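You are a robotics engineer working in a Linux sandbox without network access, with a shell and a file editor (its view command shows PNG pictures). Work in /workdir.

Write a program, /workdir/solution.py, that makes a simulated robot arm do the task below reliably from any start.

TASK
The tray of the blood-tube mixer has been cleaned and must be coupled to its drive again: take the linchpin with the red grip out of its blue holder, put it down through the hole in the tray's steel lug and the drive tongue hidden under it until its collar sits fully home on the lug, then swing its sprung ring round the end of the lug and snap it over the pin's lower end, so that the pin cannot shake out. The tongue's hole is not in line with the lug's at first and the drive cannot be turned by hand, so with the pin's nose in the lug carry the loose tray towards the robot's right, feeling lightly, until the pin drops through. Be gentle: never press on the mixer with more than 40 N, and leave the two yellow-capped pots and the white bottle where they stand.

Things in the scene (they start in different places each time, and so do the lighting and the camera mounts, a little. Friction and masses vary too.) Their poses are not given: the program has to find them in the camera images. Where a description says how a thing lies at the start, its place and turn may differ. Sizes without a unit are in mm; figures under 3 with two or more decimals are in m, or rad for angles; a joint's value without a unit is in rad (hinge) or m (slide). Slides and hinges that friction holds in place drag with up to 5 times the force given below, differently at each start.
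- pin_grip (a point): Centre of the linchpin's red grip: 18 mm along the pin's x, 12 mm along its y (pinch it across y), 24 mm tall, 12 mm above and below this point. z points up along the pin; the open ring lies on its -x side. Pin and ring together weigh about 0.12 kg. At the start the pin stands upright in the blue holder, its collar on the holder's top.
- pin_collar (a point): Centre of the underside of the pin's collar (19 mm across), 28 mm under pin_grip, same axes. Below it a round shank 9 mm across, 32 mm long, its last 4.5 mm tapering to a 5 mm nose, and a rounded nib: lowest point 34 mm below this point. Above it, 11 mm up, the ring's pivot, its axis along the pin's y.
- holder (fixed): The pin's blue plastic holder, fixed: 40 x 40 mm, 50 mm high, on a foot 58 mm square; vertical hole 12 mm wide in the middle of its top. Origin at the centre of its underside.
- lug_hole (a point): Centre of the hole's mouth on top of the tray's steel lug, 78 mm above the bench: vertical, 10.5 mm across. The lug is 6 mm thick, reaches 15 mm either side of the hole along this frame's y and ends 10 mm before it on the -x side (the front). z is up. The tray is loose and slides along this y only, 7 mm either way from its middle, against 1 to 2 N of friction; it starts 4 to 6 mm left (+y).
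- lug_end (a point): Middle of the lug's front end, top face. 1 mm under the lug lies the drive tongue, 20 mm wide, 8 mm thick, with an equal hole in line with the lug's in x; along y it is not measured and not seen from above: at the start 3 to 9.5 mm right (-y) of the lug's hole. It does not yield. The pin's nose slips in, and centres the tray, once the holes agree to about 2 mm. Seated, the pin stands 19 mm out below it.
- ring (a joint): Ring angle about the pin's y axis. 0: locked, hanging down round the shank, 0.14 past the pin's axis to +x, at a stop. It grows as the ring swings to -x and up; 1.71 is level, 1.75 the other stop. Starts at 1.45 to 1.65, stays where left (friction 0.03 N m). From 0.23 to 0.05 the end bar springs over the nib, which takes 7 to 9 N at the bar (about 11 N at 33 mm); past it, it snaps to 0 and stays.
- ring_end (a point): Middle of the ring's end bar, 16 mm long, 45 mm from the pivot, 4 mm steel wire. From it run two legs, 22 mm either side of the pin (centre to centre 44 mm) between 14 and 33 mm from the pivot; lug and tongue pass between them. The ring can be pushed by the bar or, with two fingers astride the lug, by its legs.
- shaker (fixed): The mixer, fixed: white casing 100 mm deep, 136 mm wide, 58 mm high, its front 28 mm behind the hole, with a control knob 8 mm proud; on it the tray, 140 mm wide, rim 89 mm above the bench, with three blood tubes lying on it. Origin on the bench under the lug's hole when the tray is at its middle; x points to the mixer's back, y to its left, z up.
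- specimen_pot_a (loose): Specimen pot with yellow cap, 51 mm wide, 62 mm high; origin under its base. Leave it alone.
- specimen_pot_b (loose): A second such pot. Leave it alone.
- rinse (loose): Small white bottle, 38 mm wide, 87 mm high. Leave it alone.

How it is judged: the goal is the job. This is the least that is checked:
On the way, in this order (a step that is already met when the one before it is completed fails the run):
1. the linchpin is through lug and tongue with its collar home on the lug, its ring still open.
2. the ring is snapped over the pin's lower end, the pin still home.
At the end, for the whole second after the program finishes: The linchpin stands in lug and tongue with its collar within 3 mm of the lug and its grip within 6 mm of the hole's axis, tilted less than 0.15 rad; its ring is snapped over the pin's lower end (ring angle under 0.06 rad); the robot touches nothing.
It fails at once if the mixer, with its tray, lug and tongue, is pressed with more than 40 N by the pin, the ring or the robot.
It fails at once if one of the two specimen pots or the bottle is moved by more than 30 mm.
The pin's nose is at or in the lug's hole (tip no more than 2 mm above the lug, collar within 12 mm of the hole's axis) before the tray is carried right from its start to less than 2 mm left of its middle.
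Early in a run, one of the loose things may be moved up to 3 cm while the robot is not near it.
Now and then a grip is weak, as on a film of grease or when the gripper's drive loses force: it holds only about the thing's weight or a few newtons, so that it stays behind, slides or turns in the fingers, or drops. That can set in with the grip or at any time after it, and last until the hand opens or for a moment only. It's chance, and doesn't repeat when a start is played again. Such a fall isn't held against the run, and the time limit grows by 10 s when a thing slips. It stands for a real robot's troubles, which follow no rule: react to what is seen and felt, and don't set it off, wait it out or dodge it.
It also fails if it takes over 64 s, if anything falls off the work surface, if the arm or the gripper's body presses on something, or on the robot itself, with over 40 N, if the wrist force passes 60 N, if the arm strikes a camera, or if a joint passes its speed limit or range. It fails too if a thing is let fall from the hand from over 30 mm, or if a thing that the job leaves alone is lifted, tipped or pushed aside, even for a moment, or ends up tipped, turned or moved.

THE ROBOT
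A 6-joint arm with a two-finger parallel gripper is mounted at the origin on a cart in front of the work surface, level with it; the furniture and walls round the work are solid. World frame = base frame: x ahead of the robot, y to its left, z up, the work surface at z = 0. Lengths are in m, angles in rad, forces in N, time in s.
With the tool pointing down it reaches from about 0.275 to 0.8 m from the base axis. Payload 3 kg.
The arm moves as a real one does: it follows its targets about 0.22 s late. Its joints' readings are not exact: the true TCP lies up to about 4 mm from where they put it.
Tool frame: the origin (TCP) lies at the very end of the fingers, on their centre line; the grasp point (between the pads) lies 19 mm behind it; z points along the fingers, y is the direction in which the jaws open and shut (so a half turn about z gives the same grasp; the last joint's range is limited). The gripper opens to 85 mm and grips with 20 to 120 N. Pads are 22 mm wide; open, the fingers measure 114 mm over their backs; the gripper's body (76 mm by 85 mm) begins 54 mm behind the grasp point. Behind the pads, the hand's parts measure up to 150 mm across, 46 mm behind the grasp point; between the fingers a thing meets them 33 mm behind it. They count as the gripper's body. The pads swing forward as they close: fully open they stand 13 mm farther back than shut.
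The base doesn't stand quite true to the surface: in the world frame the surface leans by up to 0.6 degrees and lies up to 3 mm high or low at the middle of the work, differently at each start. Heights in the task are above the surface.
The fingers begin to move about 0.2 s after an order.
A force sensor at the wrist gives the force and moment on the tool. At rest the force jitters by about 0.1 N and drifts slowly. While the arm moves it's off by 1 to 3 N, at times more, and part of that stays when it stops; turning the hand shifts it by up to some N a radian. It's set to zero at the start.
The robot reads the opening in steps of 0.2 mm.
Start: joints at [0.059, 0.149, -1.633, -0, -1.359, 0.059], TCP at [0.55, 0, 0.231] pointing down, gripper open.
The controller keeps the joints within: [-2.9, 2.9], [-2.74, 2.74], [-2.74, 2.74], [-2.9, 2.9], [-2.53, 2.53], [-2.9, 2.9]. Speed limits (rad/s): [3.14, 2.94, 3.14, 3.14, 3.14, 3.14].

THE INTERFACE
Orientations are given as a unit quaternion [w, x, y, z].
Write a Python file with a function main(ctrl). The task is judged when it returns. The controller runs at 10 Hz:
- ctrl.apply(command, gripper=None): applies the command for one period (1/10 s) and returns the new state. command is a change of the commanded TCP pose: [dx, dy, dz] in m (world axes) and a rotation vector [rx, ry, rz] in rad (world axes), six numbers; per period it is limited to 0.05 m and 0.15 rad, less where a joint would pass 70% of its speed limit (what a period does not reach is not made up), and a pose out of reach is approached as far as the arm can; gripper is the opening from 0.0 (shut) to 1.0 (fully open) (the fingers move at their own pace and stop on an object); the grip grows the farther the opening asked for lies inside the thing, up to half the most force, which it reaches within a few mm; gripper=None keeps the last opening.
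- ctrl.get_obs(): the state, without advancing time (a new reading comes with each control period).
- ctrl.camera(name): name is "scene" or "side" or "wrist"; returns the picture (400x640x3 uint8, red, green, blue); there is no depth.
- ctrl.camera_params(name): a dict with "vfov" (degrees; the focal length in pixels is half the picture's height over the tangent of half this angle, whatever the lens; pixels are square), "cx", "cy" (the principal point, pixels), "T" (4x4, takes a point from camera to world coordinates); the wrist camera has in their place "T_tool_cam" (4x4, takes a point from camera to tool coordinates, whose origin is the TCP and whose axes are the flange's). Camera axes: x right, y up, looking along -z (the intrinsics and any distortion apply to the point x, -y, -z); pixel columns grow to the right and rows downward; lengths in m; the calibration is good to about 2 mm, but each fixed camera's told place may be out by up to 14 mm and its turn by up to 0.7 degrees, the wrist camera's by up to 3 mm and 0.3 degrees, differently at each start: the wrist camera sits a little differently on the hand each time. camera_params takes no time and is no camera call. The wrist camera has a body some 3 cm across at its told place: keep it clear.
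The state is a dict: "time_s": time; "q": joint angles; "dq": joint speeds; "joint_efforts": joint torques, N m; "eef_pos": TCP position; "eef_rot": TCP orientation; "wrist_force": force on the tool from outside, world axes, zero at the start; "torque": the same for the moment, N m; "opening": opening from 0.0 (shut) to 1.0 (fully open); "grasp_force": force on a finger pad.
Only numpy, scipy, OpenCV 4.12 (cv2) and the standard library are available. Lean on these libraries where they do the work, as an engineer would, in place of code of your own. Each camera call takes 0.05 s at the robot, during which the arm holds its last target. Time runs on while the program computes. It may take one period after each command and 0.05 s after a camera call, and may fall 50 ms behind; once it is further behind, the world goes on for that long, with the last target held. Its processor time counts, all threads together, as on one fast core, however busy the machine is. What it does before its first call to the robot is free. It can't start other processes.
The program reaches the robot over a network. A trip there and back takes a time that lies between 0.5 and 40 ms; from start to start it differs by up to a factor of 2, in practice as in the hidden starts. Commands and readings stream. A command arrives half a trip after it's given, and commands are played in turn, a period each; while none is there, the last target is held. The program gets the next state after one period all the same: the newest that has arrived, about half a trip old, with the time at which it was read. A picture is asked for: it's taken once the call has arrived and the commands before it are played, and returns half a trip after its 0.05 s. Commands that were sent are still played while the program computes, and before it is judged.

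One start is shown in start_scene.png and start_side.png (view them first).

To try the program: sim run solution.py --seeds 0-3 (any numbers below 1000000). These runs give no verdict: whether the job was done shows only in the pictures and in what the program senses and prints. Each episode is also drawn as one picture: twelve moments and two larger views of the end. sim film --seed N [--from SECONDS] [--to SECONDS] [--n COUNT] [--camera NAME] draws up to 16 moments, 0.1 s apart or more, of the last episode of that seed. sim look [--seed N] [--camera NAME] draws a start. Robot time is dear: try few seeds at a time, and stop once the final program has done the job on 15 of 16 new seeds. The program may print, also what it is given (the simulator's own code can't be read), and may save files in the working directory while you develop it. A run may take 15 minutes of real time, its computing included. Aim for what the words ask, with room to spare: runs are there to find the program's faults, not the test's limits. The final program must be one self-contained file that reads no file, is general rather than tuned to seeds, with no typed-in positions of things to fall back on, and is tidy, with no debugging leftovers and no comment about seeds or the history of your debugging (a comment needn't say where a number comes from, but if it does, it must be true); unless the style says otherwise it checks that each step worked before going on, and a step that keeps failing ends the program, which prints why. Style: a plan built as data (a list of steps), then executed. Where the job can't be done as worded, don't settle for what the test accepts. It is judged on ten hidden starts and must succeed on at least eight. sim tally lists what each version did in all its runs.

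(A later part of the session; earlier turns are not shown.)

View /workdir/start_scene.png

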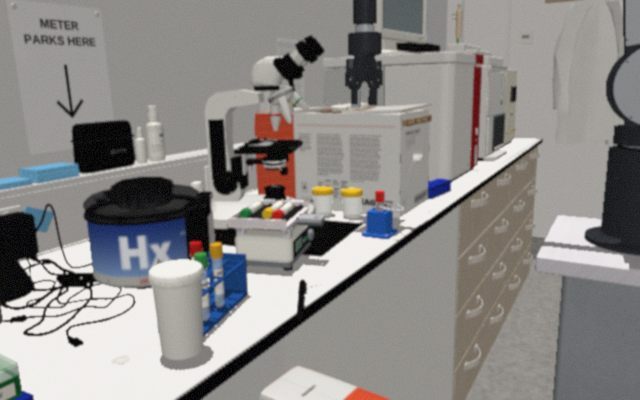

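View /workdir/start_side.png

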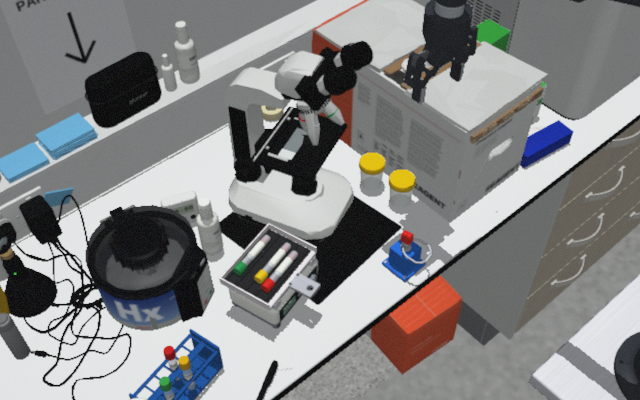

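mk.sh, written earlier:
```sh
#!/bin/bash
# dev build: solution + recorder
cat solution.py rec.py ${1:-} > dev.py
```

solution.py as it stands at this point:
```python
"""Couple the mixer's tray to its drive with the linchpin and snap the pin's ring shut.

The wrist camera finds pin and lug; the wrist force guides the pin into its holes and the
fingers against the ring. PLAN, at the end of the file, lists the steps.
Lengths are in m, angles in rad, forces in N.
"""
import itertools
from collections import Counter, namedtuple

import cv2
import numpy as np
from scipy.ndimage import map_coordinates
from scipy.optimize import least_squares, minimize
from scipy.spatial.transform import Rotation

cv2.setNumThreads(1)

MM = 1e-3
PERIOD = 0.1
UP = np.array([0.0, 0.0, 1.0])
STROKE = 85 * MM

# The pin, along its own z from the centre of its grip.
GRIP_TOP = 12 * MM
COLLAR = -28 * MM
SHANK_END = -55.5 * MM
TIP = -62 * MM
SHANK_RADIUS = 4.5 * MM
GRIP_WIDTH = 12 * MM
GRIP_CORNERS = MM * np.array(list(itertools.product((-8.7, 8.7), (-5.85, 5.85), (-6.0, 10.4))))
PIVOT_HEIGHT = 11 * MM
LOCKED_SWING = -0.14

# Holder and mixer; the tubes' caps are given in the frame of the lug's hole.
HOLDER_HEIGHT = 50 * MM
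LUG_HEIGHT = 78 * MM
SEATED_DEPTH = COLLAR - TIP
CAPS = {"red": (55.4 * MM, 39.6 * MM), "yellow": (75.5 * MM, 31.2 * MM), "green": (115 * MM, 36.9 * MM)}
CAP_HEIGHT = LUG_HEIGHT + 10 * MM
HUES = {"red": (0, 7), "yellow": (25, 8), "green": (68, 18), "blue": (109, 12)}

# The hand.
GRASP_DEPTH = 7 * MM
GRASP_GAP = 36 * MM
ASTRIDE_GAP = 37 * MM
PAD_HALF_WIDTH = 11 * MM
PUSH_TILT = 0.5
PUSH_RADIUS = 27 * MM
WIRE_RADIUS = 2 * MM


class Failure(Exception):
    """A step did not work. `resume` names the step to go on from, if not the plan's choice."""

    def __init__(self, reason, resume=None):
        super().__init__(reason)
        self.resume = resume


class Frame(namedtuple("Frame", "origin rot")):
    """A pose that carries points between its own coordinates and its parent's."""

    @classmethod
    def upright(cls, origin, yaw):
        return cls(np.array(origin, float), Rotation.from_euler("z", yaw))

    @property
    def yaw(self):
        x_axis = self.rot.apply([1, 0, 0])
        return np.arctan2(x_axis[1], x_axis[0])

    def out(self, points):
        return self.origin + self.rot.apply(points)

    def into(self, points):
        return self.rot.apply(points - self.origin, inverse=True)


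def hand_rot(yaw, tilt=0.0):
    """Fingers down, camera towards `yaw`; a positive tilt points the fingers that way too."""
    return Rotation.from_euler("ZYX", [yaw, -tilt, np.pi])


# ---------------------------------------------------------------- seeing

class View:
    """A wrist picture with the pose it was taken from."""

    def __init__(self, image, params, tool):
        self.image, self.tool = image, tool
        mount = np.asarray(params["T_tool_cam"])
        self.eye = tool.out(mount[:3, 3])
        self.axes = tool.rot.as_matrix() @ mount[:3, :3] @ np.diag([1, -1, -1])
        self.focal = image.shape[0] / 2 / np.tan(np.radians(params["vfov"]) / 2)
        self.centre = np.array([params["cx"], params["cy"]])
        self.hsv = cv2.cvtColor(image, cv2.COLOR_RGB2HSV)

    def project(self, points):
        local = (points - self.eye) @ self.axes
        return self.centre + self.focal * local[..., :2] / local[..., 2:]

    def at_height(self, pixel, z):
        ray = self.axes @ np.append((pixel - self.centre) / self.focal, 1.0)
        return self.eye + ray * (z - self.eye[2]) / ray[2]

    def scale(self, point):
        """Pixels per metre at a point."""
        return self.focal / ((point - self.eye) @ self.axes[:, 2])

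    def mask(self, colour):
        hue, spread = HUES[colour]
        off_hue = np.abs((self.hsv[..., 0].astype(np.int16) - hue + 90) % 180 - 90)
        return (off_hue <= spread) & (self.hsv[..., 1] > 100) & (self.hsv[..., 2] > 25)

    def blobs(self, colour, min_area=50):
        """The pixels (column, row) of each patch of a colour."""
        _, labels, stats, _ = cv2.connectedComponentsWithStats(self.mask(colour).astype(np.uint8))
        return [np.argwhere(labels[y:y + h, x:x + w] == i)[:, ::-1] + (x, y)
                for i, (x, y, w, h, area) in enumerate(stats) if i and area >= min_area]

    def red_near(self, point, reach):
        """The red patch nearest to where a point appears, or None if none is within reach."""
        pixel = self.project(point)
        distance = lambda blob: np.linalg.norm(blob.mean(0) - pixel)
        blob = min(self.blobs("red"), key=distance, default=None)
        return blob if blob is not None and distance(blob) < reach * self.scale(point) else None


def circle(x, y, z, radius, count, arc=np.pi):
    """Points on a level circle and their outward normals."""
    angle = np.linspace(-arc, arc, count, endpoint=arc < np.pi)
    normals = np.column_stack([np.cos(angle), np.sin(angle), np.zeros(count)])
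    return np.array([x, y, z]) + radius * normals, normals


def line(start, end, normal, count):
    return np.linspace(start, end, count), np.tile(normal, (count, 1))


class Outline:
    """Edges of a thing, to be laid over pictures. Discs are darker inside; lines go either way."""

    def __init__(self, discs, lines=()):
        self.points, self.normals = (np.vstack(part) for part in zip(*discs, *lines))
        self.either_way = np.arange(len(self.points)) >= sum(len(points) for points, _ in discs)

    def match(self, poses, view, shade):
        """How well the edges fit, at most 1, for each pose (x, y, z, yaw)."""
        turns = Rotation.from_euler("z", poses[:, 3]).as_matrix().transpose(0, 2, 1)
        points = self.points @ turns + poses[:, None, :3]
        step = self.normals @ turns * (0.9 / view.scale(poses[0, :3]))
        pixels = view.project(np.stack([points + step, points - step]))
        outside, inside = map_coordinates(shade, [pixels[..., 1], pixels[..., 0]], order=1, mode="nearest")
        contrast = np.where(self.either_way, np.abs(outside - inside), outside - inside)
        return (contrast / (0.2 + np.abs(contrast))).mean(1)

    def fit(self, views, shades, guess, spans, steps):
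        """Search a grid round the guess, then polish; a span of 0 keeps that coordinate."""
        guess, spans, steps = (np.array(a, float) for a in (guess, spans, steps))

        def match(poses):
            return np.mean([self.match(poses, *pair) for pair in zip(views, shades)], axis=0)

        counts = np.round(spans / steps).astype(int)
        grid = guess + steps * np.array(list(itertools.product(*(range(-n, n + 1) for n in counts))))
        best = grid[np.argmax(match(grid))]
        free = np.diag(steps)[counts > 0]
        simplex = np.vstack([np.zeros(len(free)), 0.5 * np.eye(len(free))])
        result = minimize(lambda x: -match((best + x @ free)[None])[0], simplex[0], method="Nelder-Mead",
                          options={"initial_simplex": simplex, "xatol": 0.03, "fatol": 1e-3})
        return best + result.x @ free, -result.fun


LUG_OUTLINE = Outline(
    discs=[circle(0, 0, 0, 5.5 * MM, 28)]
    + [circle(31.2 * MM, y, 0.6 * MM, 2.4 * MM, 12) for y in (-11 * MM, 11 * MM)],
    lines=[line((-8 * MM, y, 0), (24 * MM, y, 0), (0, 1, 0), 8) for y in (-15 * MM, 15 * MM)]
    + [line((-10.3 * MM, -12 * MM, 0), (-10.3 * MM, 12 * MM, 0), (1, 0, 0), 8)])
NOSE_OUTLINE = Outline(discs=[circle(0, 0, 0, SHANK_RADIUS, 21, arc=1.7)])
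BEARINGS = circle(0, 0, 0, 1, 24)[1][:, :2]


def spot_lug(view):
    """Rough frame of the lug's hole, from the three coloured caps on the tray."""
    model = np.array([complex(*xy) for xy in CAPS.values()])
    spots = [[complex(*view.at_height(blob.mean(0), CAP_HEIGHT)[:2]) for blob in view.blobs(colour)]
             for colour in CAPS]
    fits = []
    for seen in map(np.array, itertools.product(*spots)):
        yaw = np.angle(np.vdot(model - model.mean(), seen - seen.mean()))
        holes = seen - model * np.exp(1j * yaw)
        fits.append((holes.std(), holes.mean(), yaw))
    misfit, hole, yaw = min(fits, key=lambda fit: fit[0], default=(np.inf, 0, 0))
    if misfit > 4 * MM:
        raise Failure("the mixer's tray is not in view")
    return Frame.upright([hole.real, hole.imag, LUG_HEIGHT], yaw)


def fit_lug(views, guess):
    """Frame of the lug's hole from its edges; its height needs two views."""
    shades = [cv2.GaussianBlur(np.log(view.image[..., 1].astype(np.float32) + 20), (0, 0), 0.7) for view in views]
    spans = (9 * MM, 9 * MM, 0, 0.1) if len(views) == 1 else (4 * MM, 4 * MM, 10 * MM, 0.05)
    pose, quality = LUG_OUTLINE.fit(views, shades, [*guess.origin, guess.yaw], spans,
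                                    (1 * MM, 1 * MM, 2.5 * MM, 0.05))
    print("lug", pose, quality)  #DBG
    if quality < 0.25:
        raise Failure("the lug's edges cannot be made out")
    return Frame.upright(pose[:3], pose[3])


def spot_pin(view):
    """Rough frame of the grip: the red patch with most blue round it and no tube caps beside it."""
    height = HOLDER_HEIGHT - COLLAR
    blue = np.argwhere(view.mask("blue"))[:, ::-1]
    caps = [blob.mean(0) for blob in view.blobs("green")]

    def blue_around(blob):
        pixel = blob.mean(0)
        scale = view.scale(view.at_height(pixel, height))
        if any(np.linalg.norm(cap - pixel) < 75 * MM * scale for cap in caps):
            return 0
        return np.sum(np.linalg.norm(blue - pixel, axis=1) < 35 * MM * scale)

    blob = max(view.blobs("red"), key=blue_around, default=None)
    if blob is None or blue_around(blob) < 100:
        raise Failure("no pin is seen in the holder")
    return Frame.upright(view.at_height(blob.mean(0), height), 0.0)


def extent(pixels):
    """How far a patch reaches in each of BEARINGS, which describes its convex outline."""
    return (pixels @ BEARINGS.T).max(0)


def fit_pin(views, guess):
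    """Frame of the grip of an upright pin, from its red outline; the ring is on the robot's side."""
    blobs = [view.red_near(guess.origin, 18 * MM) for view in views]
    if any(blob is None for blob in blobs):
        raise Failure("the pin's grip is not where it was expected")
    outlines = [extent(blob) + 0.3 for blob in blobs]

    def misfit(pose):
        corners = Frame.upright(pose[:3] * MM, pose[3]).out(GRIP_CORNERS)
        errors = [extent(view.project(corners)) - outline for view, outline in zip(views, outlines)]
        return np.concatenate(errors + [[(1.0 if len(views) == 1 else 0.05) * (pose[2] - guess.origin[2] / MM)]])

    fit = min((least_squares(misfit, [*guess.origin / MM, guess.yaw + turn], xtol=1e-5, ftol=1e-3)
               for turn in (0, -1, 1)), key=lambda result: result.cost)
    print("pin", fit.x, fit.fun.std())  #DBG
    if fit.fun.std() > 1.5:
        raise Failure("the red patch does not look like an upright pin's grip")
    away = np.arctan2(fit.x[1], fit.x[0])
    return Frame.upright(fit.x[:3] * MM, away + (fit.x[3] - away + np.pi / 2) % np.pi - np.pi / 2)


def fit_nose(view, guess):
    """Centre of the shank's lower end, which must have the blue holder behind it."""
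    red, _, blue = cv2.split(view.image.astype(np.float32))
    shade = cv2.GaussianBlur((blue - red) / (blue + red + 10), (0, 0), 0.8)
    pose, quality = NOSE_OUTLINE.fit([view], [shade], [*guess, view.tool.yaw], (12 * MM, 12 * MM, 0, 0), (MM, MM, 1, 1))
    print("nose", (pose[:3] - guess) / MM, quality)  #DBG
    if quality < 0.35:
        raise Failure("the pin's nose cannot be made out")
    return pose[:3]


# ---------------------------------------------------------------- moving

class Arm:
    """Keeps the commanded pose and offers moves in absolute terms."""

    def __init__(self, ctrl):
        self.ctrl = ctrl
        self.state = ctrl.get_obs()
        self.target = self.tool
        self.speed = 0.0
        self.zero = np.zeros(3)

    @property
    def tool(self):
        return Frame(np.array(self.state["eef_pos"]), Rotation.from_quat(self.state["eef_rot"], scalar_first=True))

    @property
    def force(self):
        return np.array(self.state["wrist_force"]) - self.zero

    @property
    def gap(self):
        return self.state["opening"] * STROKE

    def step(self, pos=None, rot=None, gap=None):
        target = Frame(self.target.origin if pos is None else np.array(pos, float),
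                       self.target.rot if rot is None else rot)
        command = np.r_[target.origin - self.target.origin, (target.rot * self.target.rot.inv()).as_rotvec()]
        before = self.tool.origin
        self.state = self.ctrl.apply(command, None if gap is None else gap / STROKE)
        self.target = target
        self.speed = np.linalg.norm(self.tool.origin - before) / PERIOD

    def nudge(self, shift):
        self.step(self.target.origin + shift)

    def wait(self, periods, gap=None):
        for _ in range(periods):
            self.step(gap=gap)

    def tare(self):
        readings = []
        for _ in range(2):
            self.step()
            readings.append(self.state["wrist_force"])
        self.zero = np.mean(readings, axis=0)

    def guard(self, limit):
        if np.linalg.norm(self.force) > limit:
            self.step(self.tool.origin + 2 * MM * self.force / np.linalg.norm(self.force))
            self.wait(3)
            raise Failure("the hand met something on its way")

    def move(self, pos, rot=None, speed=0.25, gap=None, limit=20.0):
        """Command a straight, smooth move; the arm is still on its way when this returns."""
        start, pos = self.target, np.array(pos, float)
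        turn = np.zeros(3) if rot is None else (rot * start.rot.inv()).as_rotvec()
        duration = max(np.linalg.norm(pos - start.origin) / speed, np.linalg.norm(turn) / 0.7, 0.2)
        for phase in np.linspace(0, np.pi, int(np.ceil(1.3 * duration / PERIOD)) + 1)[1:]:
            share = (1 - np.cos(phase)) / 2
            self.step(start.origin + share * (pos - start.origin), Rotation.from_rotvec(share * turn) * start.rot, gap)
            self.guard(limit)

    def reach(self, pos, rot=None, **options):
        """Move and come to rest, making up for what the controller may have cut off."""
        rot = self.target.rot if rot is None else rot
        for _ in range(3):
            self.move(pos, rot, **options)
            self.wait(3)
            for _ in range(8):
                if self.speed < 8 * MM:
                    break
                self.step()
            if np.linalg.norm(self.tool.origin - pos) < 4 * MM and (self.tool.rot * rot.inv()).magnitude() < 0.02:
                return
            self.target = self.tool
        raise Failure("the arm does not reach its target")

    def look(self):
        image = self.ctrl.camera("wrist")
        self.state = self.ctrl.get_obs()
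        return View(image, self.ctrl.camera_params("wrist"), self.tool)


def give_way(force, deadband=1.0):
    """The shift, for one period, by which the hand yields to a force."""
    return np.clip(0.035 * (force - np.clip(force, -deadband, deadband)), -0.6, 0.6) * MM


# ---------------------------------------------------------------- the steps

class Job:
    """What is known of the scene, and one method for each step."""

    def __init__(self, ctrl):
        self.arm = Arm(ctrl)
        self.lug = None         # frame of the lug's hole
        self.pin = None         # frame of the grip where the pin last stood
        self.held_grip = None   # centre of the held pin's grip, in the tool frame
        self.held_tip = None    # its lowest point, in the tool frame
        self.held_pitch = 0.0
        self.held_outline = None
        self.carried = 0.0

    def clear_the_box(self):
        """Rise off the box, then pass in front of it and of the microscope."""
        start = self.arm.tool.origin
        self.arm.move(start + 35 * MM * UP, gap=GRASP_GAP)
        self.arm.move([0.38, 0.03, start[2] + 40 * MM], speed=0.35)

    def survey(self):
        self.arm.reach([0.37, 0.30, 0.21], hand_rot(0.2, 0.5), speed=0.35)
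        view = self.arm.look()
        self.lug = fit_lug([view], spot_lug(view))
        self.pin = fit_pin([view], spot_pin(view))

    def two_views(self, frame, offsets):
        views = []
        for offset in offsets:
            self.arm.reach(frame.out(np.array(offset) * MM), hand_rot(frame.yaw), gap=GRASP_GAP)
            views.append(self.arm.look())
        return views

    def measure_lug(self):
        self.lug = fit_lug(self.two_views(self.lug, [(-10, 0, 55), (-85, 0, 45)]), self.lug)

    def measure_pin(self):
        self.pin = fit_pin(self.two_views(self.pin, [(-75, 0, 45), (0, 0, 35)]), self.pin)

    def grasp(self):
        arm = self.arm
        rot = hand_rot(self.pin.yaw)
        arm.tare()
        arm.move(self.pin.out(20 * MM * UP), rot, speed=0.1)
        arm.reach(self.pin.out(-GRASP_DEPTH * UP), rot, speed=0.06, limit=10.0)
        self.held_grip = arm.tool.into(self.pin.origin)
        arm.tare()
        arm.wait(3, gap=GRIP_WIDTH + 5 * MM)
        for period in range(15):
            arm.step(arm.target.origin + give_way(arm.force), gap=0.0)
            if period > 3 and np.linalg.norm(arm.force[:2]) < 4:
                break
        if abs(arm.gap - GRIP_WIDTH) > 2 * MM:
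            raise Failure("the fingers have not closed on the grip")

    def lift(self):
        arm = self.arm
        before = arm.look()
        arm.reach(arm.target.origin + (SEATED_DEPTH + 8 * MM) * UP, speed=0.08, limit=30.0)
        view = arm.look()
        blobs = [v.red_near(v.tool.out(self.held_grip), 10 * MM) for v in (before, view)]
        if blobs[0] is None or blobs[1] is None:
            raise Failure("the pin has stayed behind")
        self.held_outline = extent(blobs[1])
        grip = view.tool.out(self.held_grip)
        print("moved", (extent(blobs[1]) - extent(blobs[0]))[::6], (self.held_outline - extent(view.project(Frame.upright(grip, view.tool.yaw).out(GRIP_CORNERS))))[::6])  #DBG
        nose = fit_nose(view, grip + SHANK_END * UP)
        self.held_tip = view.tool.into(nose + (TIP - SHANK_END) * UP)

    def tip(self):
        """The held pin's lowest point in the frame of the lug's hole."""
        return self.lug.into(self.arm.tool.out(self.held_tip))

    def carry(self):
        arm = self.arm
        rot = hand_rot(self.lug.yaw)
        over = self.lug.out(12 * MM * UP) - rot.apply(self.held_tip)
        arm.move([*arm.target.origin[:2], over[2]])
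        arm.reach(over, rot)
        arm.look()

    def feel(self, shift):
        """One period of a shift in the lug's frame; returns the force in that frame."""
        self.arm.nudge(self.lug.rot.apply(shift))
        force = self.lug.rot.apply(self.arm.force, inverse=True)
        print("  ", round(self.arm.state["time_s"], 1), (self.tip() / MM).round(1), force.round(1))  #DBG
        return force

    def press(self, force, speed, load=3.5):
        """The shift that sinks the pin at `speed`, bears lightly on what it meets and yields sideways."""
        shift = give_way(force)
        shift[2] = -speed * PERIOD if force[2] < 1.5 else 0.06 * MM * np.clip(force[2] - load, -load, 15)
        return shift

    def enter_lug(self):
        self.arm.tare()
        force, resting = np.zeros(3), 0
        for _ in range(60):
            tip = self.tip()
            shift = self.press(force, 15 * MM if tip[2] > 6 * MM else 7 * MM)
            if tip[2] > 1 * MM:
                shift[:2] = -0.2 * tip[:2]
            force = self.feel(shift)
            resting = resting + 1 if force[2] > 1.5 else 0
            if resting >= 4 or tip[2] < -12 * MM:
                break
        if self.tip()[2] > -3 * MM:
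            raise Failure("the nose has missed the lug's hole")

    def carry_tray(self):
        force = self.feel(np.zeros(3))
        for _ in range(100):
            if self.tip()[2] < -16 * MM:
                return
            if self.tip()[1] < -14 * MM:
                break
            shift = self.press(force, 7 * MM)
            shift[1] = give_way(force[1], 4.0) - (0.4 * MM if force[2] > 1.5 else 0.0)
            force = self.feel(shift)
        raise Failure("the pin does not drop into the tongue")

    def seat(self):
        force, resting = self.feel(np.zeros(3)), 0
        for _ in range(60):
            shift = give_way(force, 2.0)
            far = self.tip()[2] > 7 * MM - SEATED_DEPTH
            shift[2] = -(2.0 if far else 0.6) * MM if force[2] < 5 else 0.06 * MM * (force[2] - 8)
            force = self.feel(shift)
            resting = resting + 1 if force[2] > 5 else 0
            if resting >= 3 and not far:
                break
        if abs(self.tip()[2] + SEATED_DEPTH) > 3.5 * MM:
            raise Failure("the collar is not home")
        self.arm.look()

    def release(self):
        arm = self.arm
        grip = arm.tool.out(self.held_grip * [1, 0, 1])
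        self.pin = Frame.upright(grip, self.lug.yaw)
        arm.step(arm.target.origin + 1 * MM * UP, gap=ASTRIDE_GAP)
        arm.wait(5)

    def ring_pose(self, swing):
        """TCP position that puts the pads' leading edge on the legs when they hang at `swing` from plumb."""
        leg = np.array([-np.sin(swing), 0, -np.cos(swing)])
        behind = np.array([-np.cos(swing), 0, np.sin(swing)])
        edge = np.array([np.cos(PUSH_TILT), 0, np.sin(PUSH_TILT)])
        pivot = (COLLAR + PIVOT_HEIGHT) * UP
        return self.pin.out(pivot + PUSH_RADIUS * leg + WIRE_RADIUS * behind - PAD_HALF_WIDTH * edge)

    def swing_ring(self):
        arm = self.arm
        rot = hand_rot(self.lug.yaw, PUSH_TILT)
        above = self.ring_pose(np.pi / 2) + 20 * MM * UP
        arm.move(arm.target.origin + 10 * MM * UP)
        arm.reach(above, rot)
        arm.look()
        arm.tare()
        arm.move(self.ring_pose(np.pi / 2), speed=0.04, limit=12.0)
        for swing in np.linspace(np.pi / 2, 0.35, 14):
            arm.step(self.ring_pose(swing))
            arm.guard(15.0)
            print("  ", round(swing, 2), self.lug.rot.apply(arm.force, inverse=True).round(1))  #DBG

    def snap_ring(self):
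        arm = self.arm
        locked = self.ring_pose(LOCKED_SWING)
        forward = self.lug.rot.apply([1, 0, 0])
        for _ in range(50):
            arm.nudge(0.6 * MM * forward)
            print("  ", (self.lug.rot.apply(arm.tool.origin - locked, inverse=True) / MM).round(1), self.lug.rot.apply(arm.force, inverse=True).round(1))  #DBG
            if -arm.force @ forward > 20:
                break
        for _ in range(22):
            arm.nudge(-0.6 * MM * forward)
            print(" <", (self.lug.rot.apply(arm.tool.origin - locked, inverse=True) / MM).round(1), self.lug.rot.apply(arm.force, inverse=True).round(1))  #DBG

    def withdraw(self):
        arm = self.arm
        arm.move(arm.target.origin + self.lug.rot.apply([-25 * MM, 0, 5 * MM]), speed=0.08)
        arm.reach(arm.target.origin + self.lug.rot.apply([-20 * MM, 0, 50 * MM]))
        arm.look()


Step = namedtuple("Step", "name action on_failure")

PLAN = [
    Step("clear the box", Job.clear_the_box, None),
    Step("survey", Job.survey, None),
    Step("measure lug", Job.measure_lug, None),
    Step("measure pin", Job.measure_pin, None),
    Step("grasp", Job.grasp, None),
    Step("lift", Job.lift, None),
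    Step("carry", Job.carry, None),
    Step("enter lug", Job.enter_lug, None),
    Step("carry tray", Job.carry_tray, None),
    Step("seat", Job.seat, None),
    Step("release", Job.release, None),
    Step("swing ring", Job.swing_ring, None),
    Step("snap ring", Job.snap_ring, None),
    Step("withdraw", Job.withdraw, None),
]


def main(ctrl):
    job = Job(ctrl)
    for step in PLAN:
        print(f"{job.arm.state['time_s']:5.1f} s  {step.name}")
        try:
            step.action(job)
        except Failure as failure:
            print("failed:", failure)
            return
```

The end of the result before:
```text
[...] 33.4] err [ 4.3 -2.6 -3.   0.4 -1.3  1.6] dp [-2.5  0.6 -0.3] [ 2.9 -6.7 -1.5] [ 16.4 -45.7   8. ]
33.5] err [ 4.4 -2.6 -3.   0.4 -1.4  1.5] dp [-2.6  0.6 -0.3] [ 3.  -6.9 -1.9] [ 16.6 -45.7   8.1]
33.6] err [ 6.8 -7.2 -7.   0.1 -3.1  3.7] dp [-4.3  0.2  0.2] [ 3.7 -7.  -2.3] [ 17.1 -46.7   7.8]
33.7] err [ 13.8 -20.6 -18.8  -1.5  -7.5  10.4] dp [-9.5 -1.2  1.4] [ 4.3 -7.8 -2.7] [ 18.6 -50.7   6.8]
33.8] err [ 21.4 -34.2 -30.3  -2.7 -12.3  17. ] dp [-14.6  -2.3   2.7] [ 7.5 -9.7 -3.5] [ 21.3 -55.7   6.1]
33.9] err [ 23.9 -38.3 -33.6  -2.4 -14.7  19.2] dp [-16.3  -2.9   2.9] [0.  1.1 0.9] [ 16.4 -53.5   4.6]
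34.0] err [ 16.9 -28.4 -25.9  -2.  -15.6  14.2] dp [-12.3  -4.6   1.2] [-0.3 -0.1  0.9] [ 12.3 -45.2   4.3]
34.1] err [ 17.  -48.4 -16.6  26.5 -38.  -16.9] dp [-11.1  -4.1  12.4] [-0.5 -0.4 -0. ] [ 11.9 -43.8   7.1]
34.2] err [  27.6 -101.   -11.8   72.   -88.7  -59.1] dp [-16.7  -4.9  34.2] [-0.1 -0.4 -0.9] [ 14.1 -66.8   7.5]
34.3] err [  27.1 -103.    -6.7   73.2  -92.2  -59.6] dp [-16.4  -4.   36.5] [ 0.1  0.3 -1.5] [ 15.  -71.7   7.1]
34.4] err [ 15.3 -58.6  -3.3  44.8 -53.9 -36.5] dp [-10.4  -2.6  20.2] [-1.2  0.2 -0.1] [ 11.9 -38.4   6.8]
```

```bash
cd /workdir; python3 - <<'E'
s=open('solution.py').read()
head=s[:s.index('# ---------------------------------------------------------------- the steps')]
head=head.replace("ASTRIDE_GAP = 37 * MM","ASTRIDE_GAP = 35 * MM").replace("PUSH_RADIUS = 27","PUSH_RADIUS = 28")
tail='''# ---------------------------------------------------------------- the steps

class Job:
    """What is known of the scene, and one method for each step."""

    def __init__(self, ctrl):
        self.arm = Arm(ctrl)
        self.lug = None         # frame of the lug's hole, with the tray where it started
        self.holder = None      # frame of the holder's hole
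        self.pin = None         # frame of the grip where the pin last stood
        self.held_grip = None   # centre of the held pin's grip, in the tool frame
        self.held_tip = None    # its lowest point, in the tool frame
        self.held_rows = None   # the picture rows between which the held grip appears
        self.aims = itertools.cycle(MM * np.array([(0, 0), (-3, 0), (3, 0), (0, 3), (0, -3)]))
        self.aim = next(self.aims)

    # Finding things.

    def clear_the_box(self):
        """Rise off the box, then pass in front of it and of the microscope."""
        start = self.arm.tool.origin
        self.arm.move(start + 35 * MM * UP, gap=GRASP_GAP)
        self.arm.move([0.38, 0.03, start[2] + 40 * MM], speed=0.35)

    def overview(self):
        self.arm.reach([0.37, 0.30, 0.21], hand_rot(0.2, 0.5), speed=0.35)
        return self.arm.look()

    def two_views(self, frame, offsets):
        views = []
        for offset in offsets:
            self.arm.reach(frame.out(np.array(offset) * MM), hand_rot(frame.yaw), gap=GRASP_GAP)
            views.append(self.arm.look())
        return views

    def survey(self):
        view = self.overview()
        self.lug = fit_lug([view], spot_lug(view))
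        self.pin = fit_pin([view], spot_pin(view))

    def measure_lug(self):
        self.lug = fit_lug(self.two_views(self.lug, [(-10, 0, 55), (-85, 0, 45)]), self.lug)

    def measure_pin(self):
        self.pin = fit_pin(self.two_views(self.pin, [(-75, 0, 45), (0, 0, 35)]), self.pin)
        self.holder = Frame(self.pin.out(COLLAR * UP), self.pin.rot)

    # Holding the pin.

    def check_held(self):
        if self.arm.gap < GRIP_WIDTH - 3 * MM:
            raise Failure("the pin has left the fingers", resume="find pin")

    def grip_rows(self, view):
        self.check_held()
        blob = view.red_near(view.tool.out(self.held_grip), 14 * MM)
        if blob is None:
            raise Failure("the pin is not seen between the fingers", resume="find pin")
        return np.array([blob[:, 1].min(), blob[:, 1].max()])

    def follow_slide(self, view):
        """How far the pin has slid out of the fingers since the last look; its held pose follows."""
        rows = self.grip_rows(view)
        top = view.tool.out(self.held_grip) + GRIP_TOP * UP
        rows_per_mm = (view.project(top - MM * UP) - view.project(top))[1]
        slide = (rows - self.held_rows).mean() / rows_per_mm * MM
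        print("rows", rows, self.held_rows, slide / MM, self.arm.state["grasp_force"])  #DBG
        if abs(slide) < 1.5 * MM:
            return 0.0
        self.held_rows = rows
        self.held_grip = self.held_grip + slide * UP
        self.held_tip = self.held_tip + slide * UP
        return slide

    def measure_nose(self, view):
        """Locate the held pin's tip against the holder; returns the pin's lean towards the camera's side."""
        grip = view.tool.out(self.held_grip)
        nose = fit_nose(view, grip + SHANK_END * UP)
        self.held_tip = view.tool.into(grip + (nose - grip) * TIP / SHANK_END)
        along = self.held_tip - self.held_grip
        return np.arctan2(along[0], along[2])

    def grasp(self):
        arm = self.arm
        rot = hand_rot(self.pin.yaw)
        arm.tare()
        arm.reach(self.pin.out(-GRASP_DEPTH * UP), rot, speed=0.07, limit=10.0)
        self.held_grip = arm.tool.into(self.pin.origin)
        self.held_tip = arm.tool.into(self.pin.out(TIP * UP))
        arm.wait(3, gap=GRIP_WIDTH + 5 * MM)
        for period in range(12):
            arm.step(arm.target.origin + give_way(arm.force), gap=0.0)
            print("  close", round(arm.gap / MM, 1), round(arm.state["grasp_force"]), arm.force.round(1))  #DBG
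            if period > 3 and np.linalg.norm(arm.force[:2]) < 5:
                break
        if abs(arm.gap - GRIP_WIDTH) > 2 * MM:
            raise Failure("the fingers have not closed on the grip")
        self.held_rows = self.grip_rows(arm.look())

    def lift(self):
        self.arm.reach(self.arm.target.origin + (SEATED_DEPTH + 8 * MM) * UP, speed=0.08, limit=30.0)
        view = self.arm.look()
        if self.follow_slide(view):
            raise Failure("the pin has slid in the fingers")
        if abs(self.measure_nose(view)) > 0.07:
            raise Failure("the pin hangs askew")

    def bring_tip(self, point, rot):
        """Take the held pin's tip to a point, passing high and arriving on the way down."""
        goal = point - rot.apply(self.held_tip)
        start = self.arm.target.origin
        high = max(start[2], goal[2] + 12 * MM)
        self.arm.move([*start[:2], high])
        self.arm.move([*goal[:2], high], rot)
        self.check_held()
        self.arm.reach(goal)

    def carry(self):
        self.bring_tip(self.lug.out(10 * MM * UP), hand_rot(self.lug.yaw))
        if self.follow_slide(self.arm.look()):
            raise Failure("the pin has slid in the fingers")

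    # Feeling the pin into a hole.

    def sense(self, hole):
        """The held pin's tip and the force on it, both in a hole's frame."""
        self.check_held()
        tip, force = hole.into(self.arm.tool.out(self.held_tip)), hole.rot.apply(self.arm.force, inverse=True)
        print("  ", round(self.arm.state["time_s"], 1), (tip / MM).round(1), force.round(1), round(self.arm.state["grasp_force"]))  #DBG
        return tip, force

    def sink(self, hole, force, sideways, lead=2.3 * MM):
        """One period of sinking, easing off as the pin meets resistance.

        The joints stick when they reverse and then jump, so the command is kept close to the arm.
        """
        arm = self.arm
        ahead = hole.rot.apply(arm.target.origin - arm.tool.origin, inverse=True)
        ahead[:2] = np.clip(ahead[:2] + sideways[:2], -3 * MM, 3 * MM)
        ahead[2] = -lead if force[2] < 2 else min(0.2 * (force[2] - 10), 2.0) * MM
        arm.step(arm.tool.origin + hole.rot.apply(ahead))

    def enter(self, hole, aim=(0, 0)):
        """Lower the nose into a hole until it rests or is well in; returns how deep it is."""
        self.arm.tare()
        resting = 0
        for _ in range(60):
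            tip, force = self.sense(hole)
            resting = resting + 1 if force[2] > 2 else 0
            if resting >= 4 or tip[2] < -THROUGH_DEPTH:
                break
            steer = tip[2] > 2 * MM and not resting
            self.sink(hole, force, 0.15 * (aim - tip[:2]) if steer else give_way(force),
                      lead=3.5 * MM if tip[2] > 6 * MM else 2.3 * MM)
        return -tip[2]

    def push_home(self, hole):
        """Push the pin on until it stops; returns how deep it is."""
        depths = []
        for _ in range(70):
            tip, force = self.sense(hole)
            depths.append(-tip[2])
            if force[2] > 6 and len(depths) > 4 and depths[-1] - depths[-4] < 0.6 * MM:
                break
            if depths[-1] > SEATED_DEPTH + 10 * MM:
                break
            self.sink(hole, force * [1, 1, depths[-1] > SEATED_DEPTH - 8 * MM or force[2] > 5],
                      give_way(force, 2.0), lead=4.5 * MM if depths[-1] < SEATED_DEPTH - 8 * MM else 2.3 * MM)
        return depths[-1]

    def enter_lug(self):
        depth = self.enter(self.lug, self.aim)
        depth += self.follow_slide(self.arm.look())
        if depth < 3.5 * MM:
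            raise Failure("the nose has missed the lug's hole")

    def carry_tray(self):
        """Slide the nose to the right over the tongue; sink wherever it stops bearing."""
        for _ in range(90):
            tip, force = self.sense(self.lug)
            if tip[2] < -THROUGH_DEPTH:
                return
            if tip[1] < -14 * MM or force[1] > 15:
                break
            sideways = give_way(force)
            if force[1] > 2.5 + 0.5 * force[2]:
                sideways[1] = give_way(force[1], 2.5)
            else:
                sideways[1] = -0.5 * MM if force[2] > 1.5 else 0.0
            self.sink(self.lug, force, sideways)
        self.follow_slide(self.arm.look())
        if self.sense(self.lug)[0][2] > -THROUGH_DEPTH:
            raise Failure("the pin does not drop into the tongue")

    def seat(self):
        depth = self.push_home(self.lug)
        slide = self.follow_slide(self.arm.look())
        print("seated", depth / MM)  #DBG
        if depth + slide < SEATED_DEPTH - (10 * MM if slide else 4 * MM):
            raise Failure("the pin has stopped short of home")

    def release(self):
        arm = self.arm
        across = self.lug.into(arm.tool.origin)[1]
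        along, _, height = self.lug.into(arm.tool.out(self.held_tip))
        self.pin = Frame(self.lug.out([0, across, -COLLAR]), self.lug.rot)
        arm.step(arm.tool.origin, gap=ASTRIDE_GAP)
        arm.wait(4)
        if arm.gap < ASTRIDE_GAP - 10 * MM:
            raise Failure("the fingers have not opened")
        arm.move(arm.target.origin + 10 * MM * UP)

    # Closing the ring.

    def ring_pose(self, swing):
        """TCP position that puts the pads' leading edge on the legs when they hang at `swing` from plumb."""
        leg = np.array([-np.sin(swing), 0, -np.cos(swing)])
        behind = np.array([-np.cos(swing), 0, np.sin(swing)])
        edge = np.array([np.cos(PUSH_TILT), 0, np.sin(PUSH_TILT)])
        pivot = (COLLAR + PIVOT_HEIGHT) * UP
        return self.pin.out(pivot + PUSH_RADIUS * leg + WIRE_RADIUS * behind - PAD_HALF_WIDTH * edge)

    def step_astride(self, pos):
        """One period towards a position, steering against sideways error to keep the pads on the legs."""
        off_centre = self.pin.into(self.arm.tool.origin)[1]
        self.arm.step(pos - self.pin.rot.apply([0, 0.7 * off_centre, 0]))
        print("  ", round(self.arm.state["time_s"], 1), (self.pin.rot.apply(self.arm.tool.origin - self.ring_pose(LOCKED_SWING), inverse=True) / MM).round(1), self.pin.rot.apply(self.arm.force, inverse=True).round(1))  #DBG

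    def face_ring(self):
        self.arm.reach(self.ring_pose(np.pi / 2) + 20 * MM * UP, hand_rot(self.pin.yaw, PUSH_TILT), gap=ASTRIDE_GAP)
        view = self.arm.look()
        print("home?", self.pin.into(fit_pin([view], self.pin).origin) / MM)  #DBG

    def swing_ring(self):
        self.arm.tare()
        level = self.ring_pose(np.pi / 2)
        path = [level + height * MM * UP for height in (18, 15, 11, 7, 3)]
        path += [self.ring_pose(swing) for swing in np.linspace(np.pi / 2, 0.25, 17)]
        for pos in path:
            self.step_astride(pos)
            self.arm.guard(18.0)

    def snap_ring(self):
        """Push on until the force peaks, falls as the bar springs over the nib, and rises at the stop."""
        start, forward = self.ring_pose(0.25), self.pin.rot.apply([1, 0, 0])
        peak, snapped_at = 0.0, None
        for travel in np.arange(0, 28, 0.6) * MM:
            self.step_astride(start + travel * forward)
            push = -self.arm.force @ forward
            peak = max(peak, push)
            if snapped_at is None and peak > 8 and push < peak - 4:
                snapped_at = travel
            if push > 25 or (snapped_at is not None and travel > snapped_at + 1 * MM and push > max(0.8 * peak, 11)):
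                break
        self.arm.step(self.arm.target.origin - 8 * MM * forward, gap=60 * MM)
        self.arm.wait(3)
        print("snap", snapped_at, peak)  #DBG

    def inspect(self):
        arm = self.arm
        arm.move(arm.target.origin + self.pin.rot.apply([-30 * MM, 0, 5 * MM]), speed=0.1)
        arm.reach(self.pin.out(MM * np.array([-100, 0, -40])))
        arm.look()
        arm.reach(self.pin.out(MM * np.array([-40, 0, 0])))
        arm.look()

    # Recovering.

    def back_off(self):
        """Lift the nose clear of the lug and aim a little differently."""
        tip, _ = self.sense(self.lug)
        self.arm.reach(self.arm.target.origin + (10 * MM - tip[2]) * UP, speed=0.06, limit=30.0)
        self.aim = next(self.aims)

    def put_back(self):
        """Stand the pin in its holder again, for a fresh grip."""
        self.bring_tip(self.holder.out(10 * MM * UP), hand_rot(self.holder.yaw))
        view = self.arm.look()
        self.follow_slide(view)
        lean = self.measure_nose(view)
        rot = hand_rot(self.holder.yaw, -lean)
        self.arm.reach(self.holder.out(6 * MM * UP) - rot.apply(self.held_tip), rot)
        if self.enter(self.holder) < 8 * MM:
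            raise Failure("the nose has missed the holder's hole")
        self.push_home(self.holder)

    def find_pin(self):
        """Let go, stand back and see where the pin is."""
        arm = self.arm
        arm.step(arm.tool.origin, gap=GRASP_GAP)
        arm.wait(4)
        arm.move(arm.target.origin + 45 * MM * UP)
        view = self.overview()
        in_holder = Frame(self.holder.out(-COLLAR * UP), self.holder.rot)
        in_lug = Frame(self.lug.out([0, -6 * MM, -COLLAR]), self.lug.rot)
        for place, resume in ((in_holder, "measure pin"), (in_lug, "face ring")):
            if view.red_near(place.origin, 9 * MM) is not None:
                self.pin = fit_pin([view], place)
                return resume
        raise Failure("the pin is neither in the holder nor in the lug")


Step = namedtuple("Step", "name action on_failure then", defaults=[None])
DONE = "done"
MAX_FAILURES = 3

PLAN = [
    Step("clear the box", Job.clear_the_box, on_failure=None),
    Step("survey", Job.survey, on_failure="survey"),
    Step("measure lug", Job.measure_lug, on_failure="survey"),
    Step("measure pin", Job.measure_pin, on_failure="survey"),
    Step("grasp", Job.grasp, on_failure="find pin"),
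    Step("lift", Job.lift, on_failure="put back"),
    Step("carry", Job.carry, on_failure="put back"),
    Step("enter lug", Job.enter_lug, on_failure="back off"),
    Step("carry tray", Job.carry_tray, on_failure="back off"),
    Step("seat", Job.seat, on_failure="carry tray"),
    Step("release", Job.release, on_failure="release"),
    Step("face ring", Job.face_ring, on_failure="find pin"),
    Step("swing ring", Job.swing_ring, on_failure=None),
    Step("snap ring", Job.snap_ring, on_failure=None),
    Step("inspect", Job.inspect, on_failure=None, then=DONE),
    # Reached only after a failure.
    Step("back off", Job.back_off, on_failure="find pin", then="enter lug"),
    Step("put back", Job.put_back, on_failure="put back", then="find pin"),
    Step("find pin", Job.find_pin, on_failure=None),
]


def main(ctrl):
    job = Job(ctrl)
    names = [step.name for step in PLAN]
    failures = Counter()
    name = names[0]
    while name != DONE:
        index = names.index(name)
        step = PLAN[index]
        print(f"{job.arm.state['time_s']:5.1f} s  {name}")
        try:
            name = step.action(job) or step.then or names[index + 1]
        except Failure as failure:
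            failures[name] += 1
            print(f"         failed: {failure}")
            name = failure.resume or step.on_failure
            if name is None or failures[step.name] >= MAX_FAILURES:
                print(f"Giving up at '{step.name}': {failure}.")
                return
    print("The pin is home and its ring is snapped shut.")
'''
head=head.replace("SEATED_DEPTH = COLLAR - TIP\n","SEATED_DEPTH = COLLAR - TIP\nTHROUGH_DEPTH = 18 * MM\n")
open('solution.py','w').write(head+tail)
E
./mk.sh; sim run dev.py --seeds 1-2 > o.txt; cat o.txt
```

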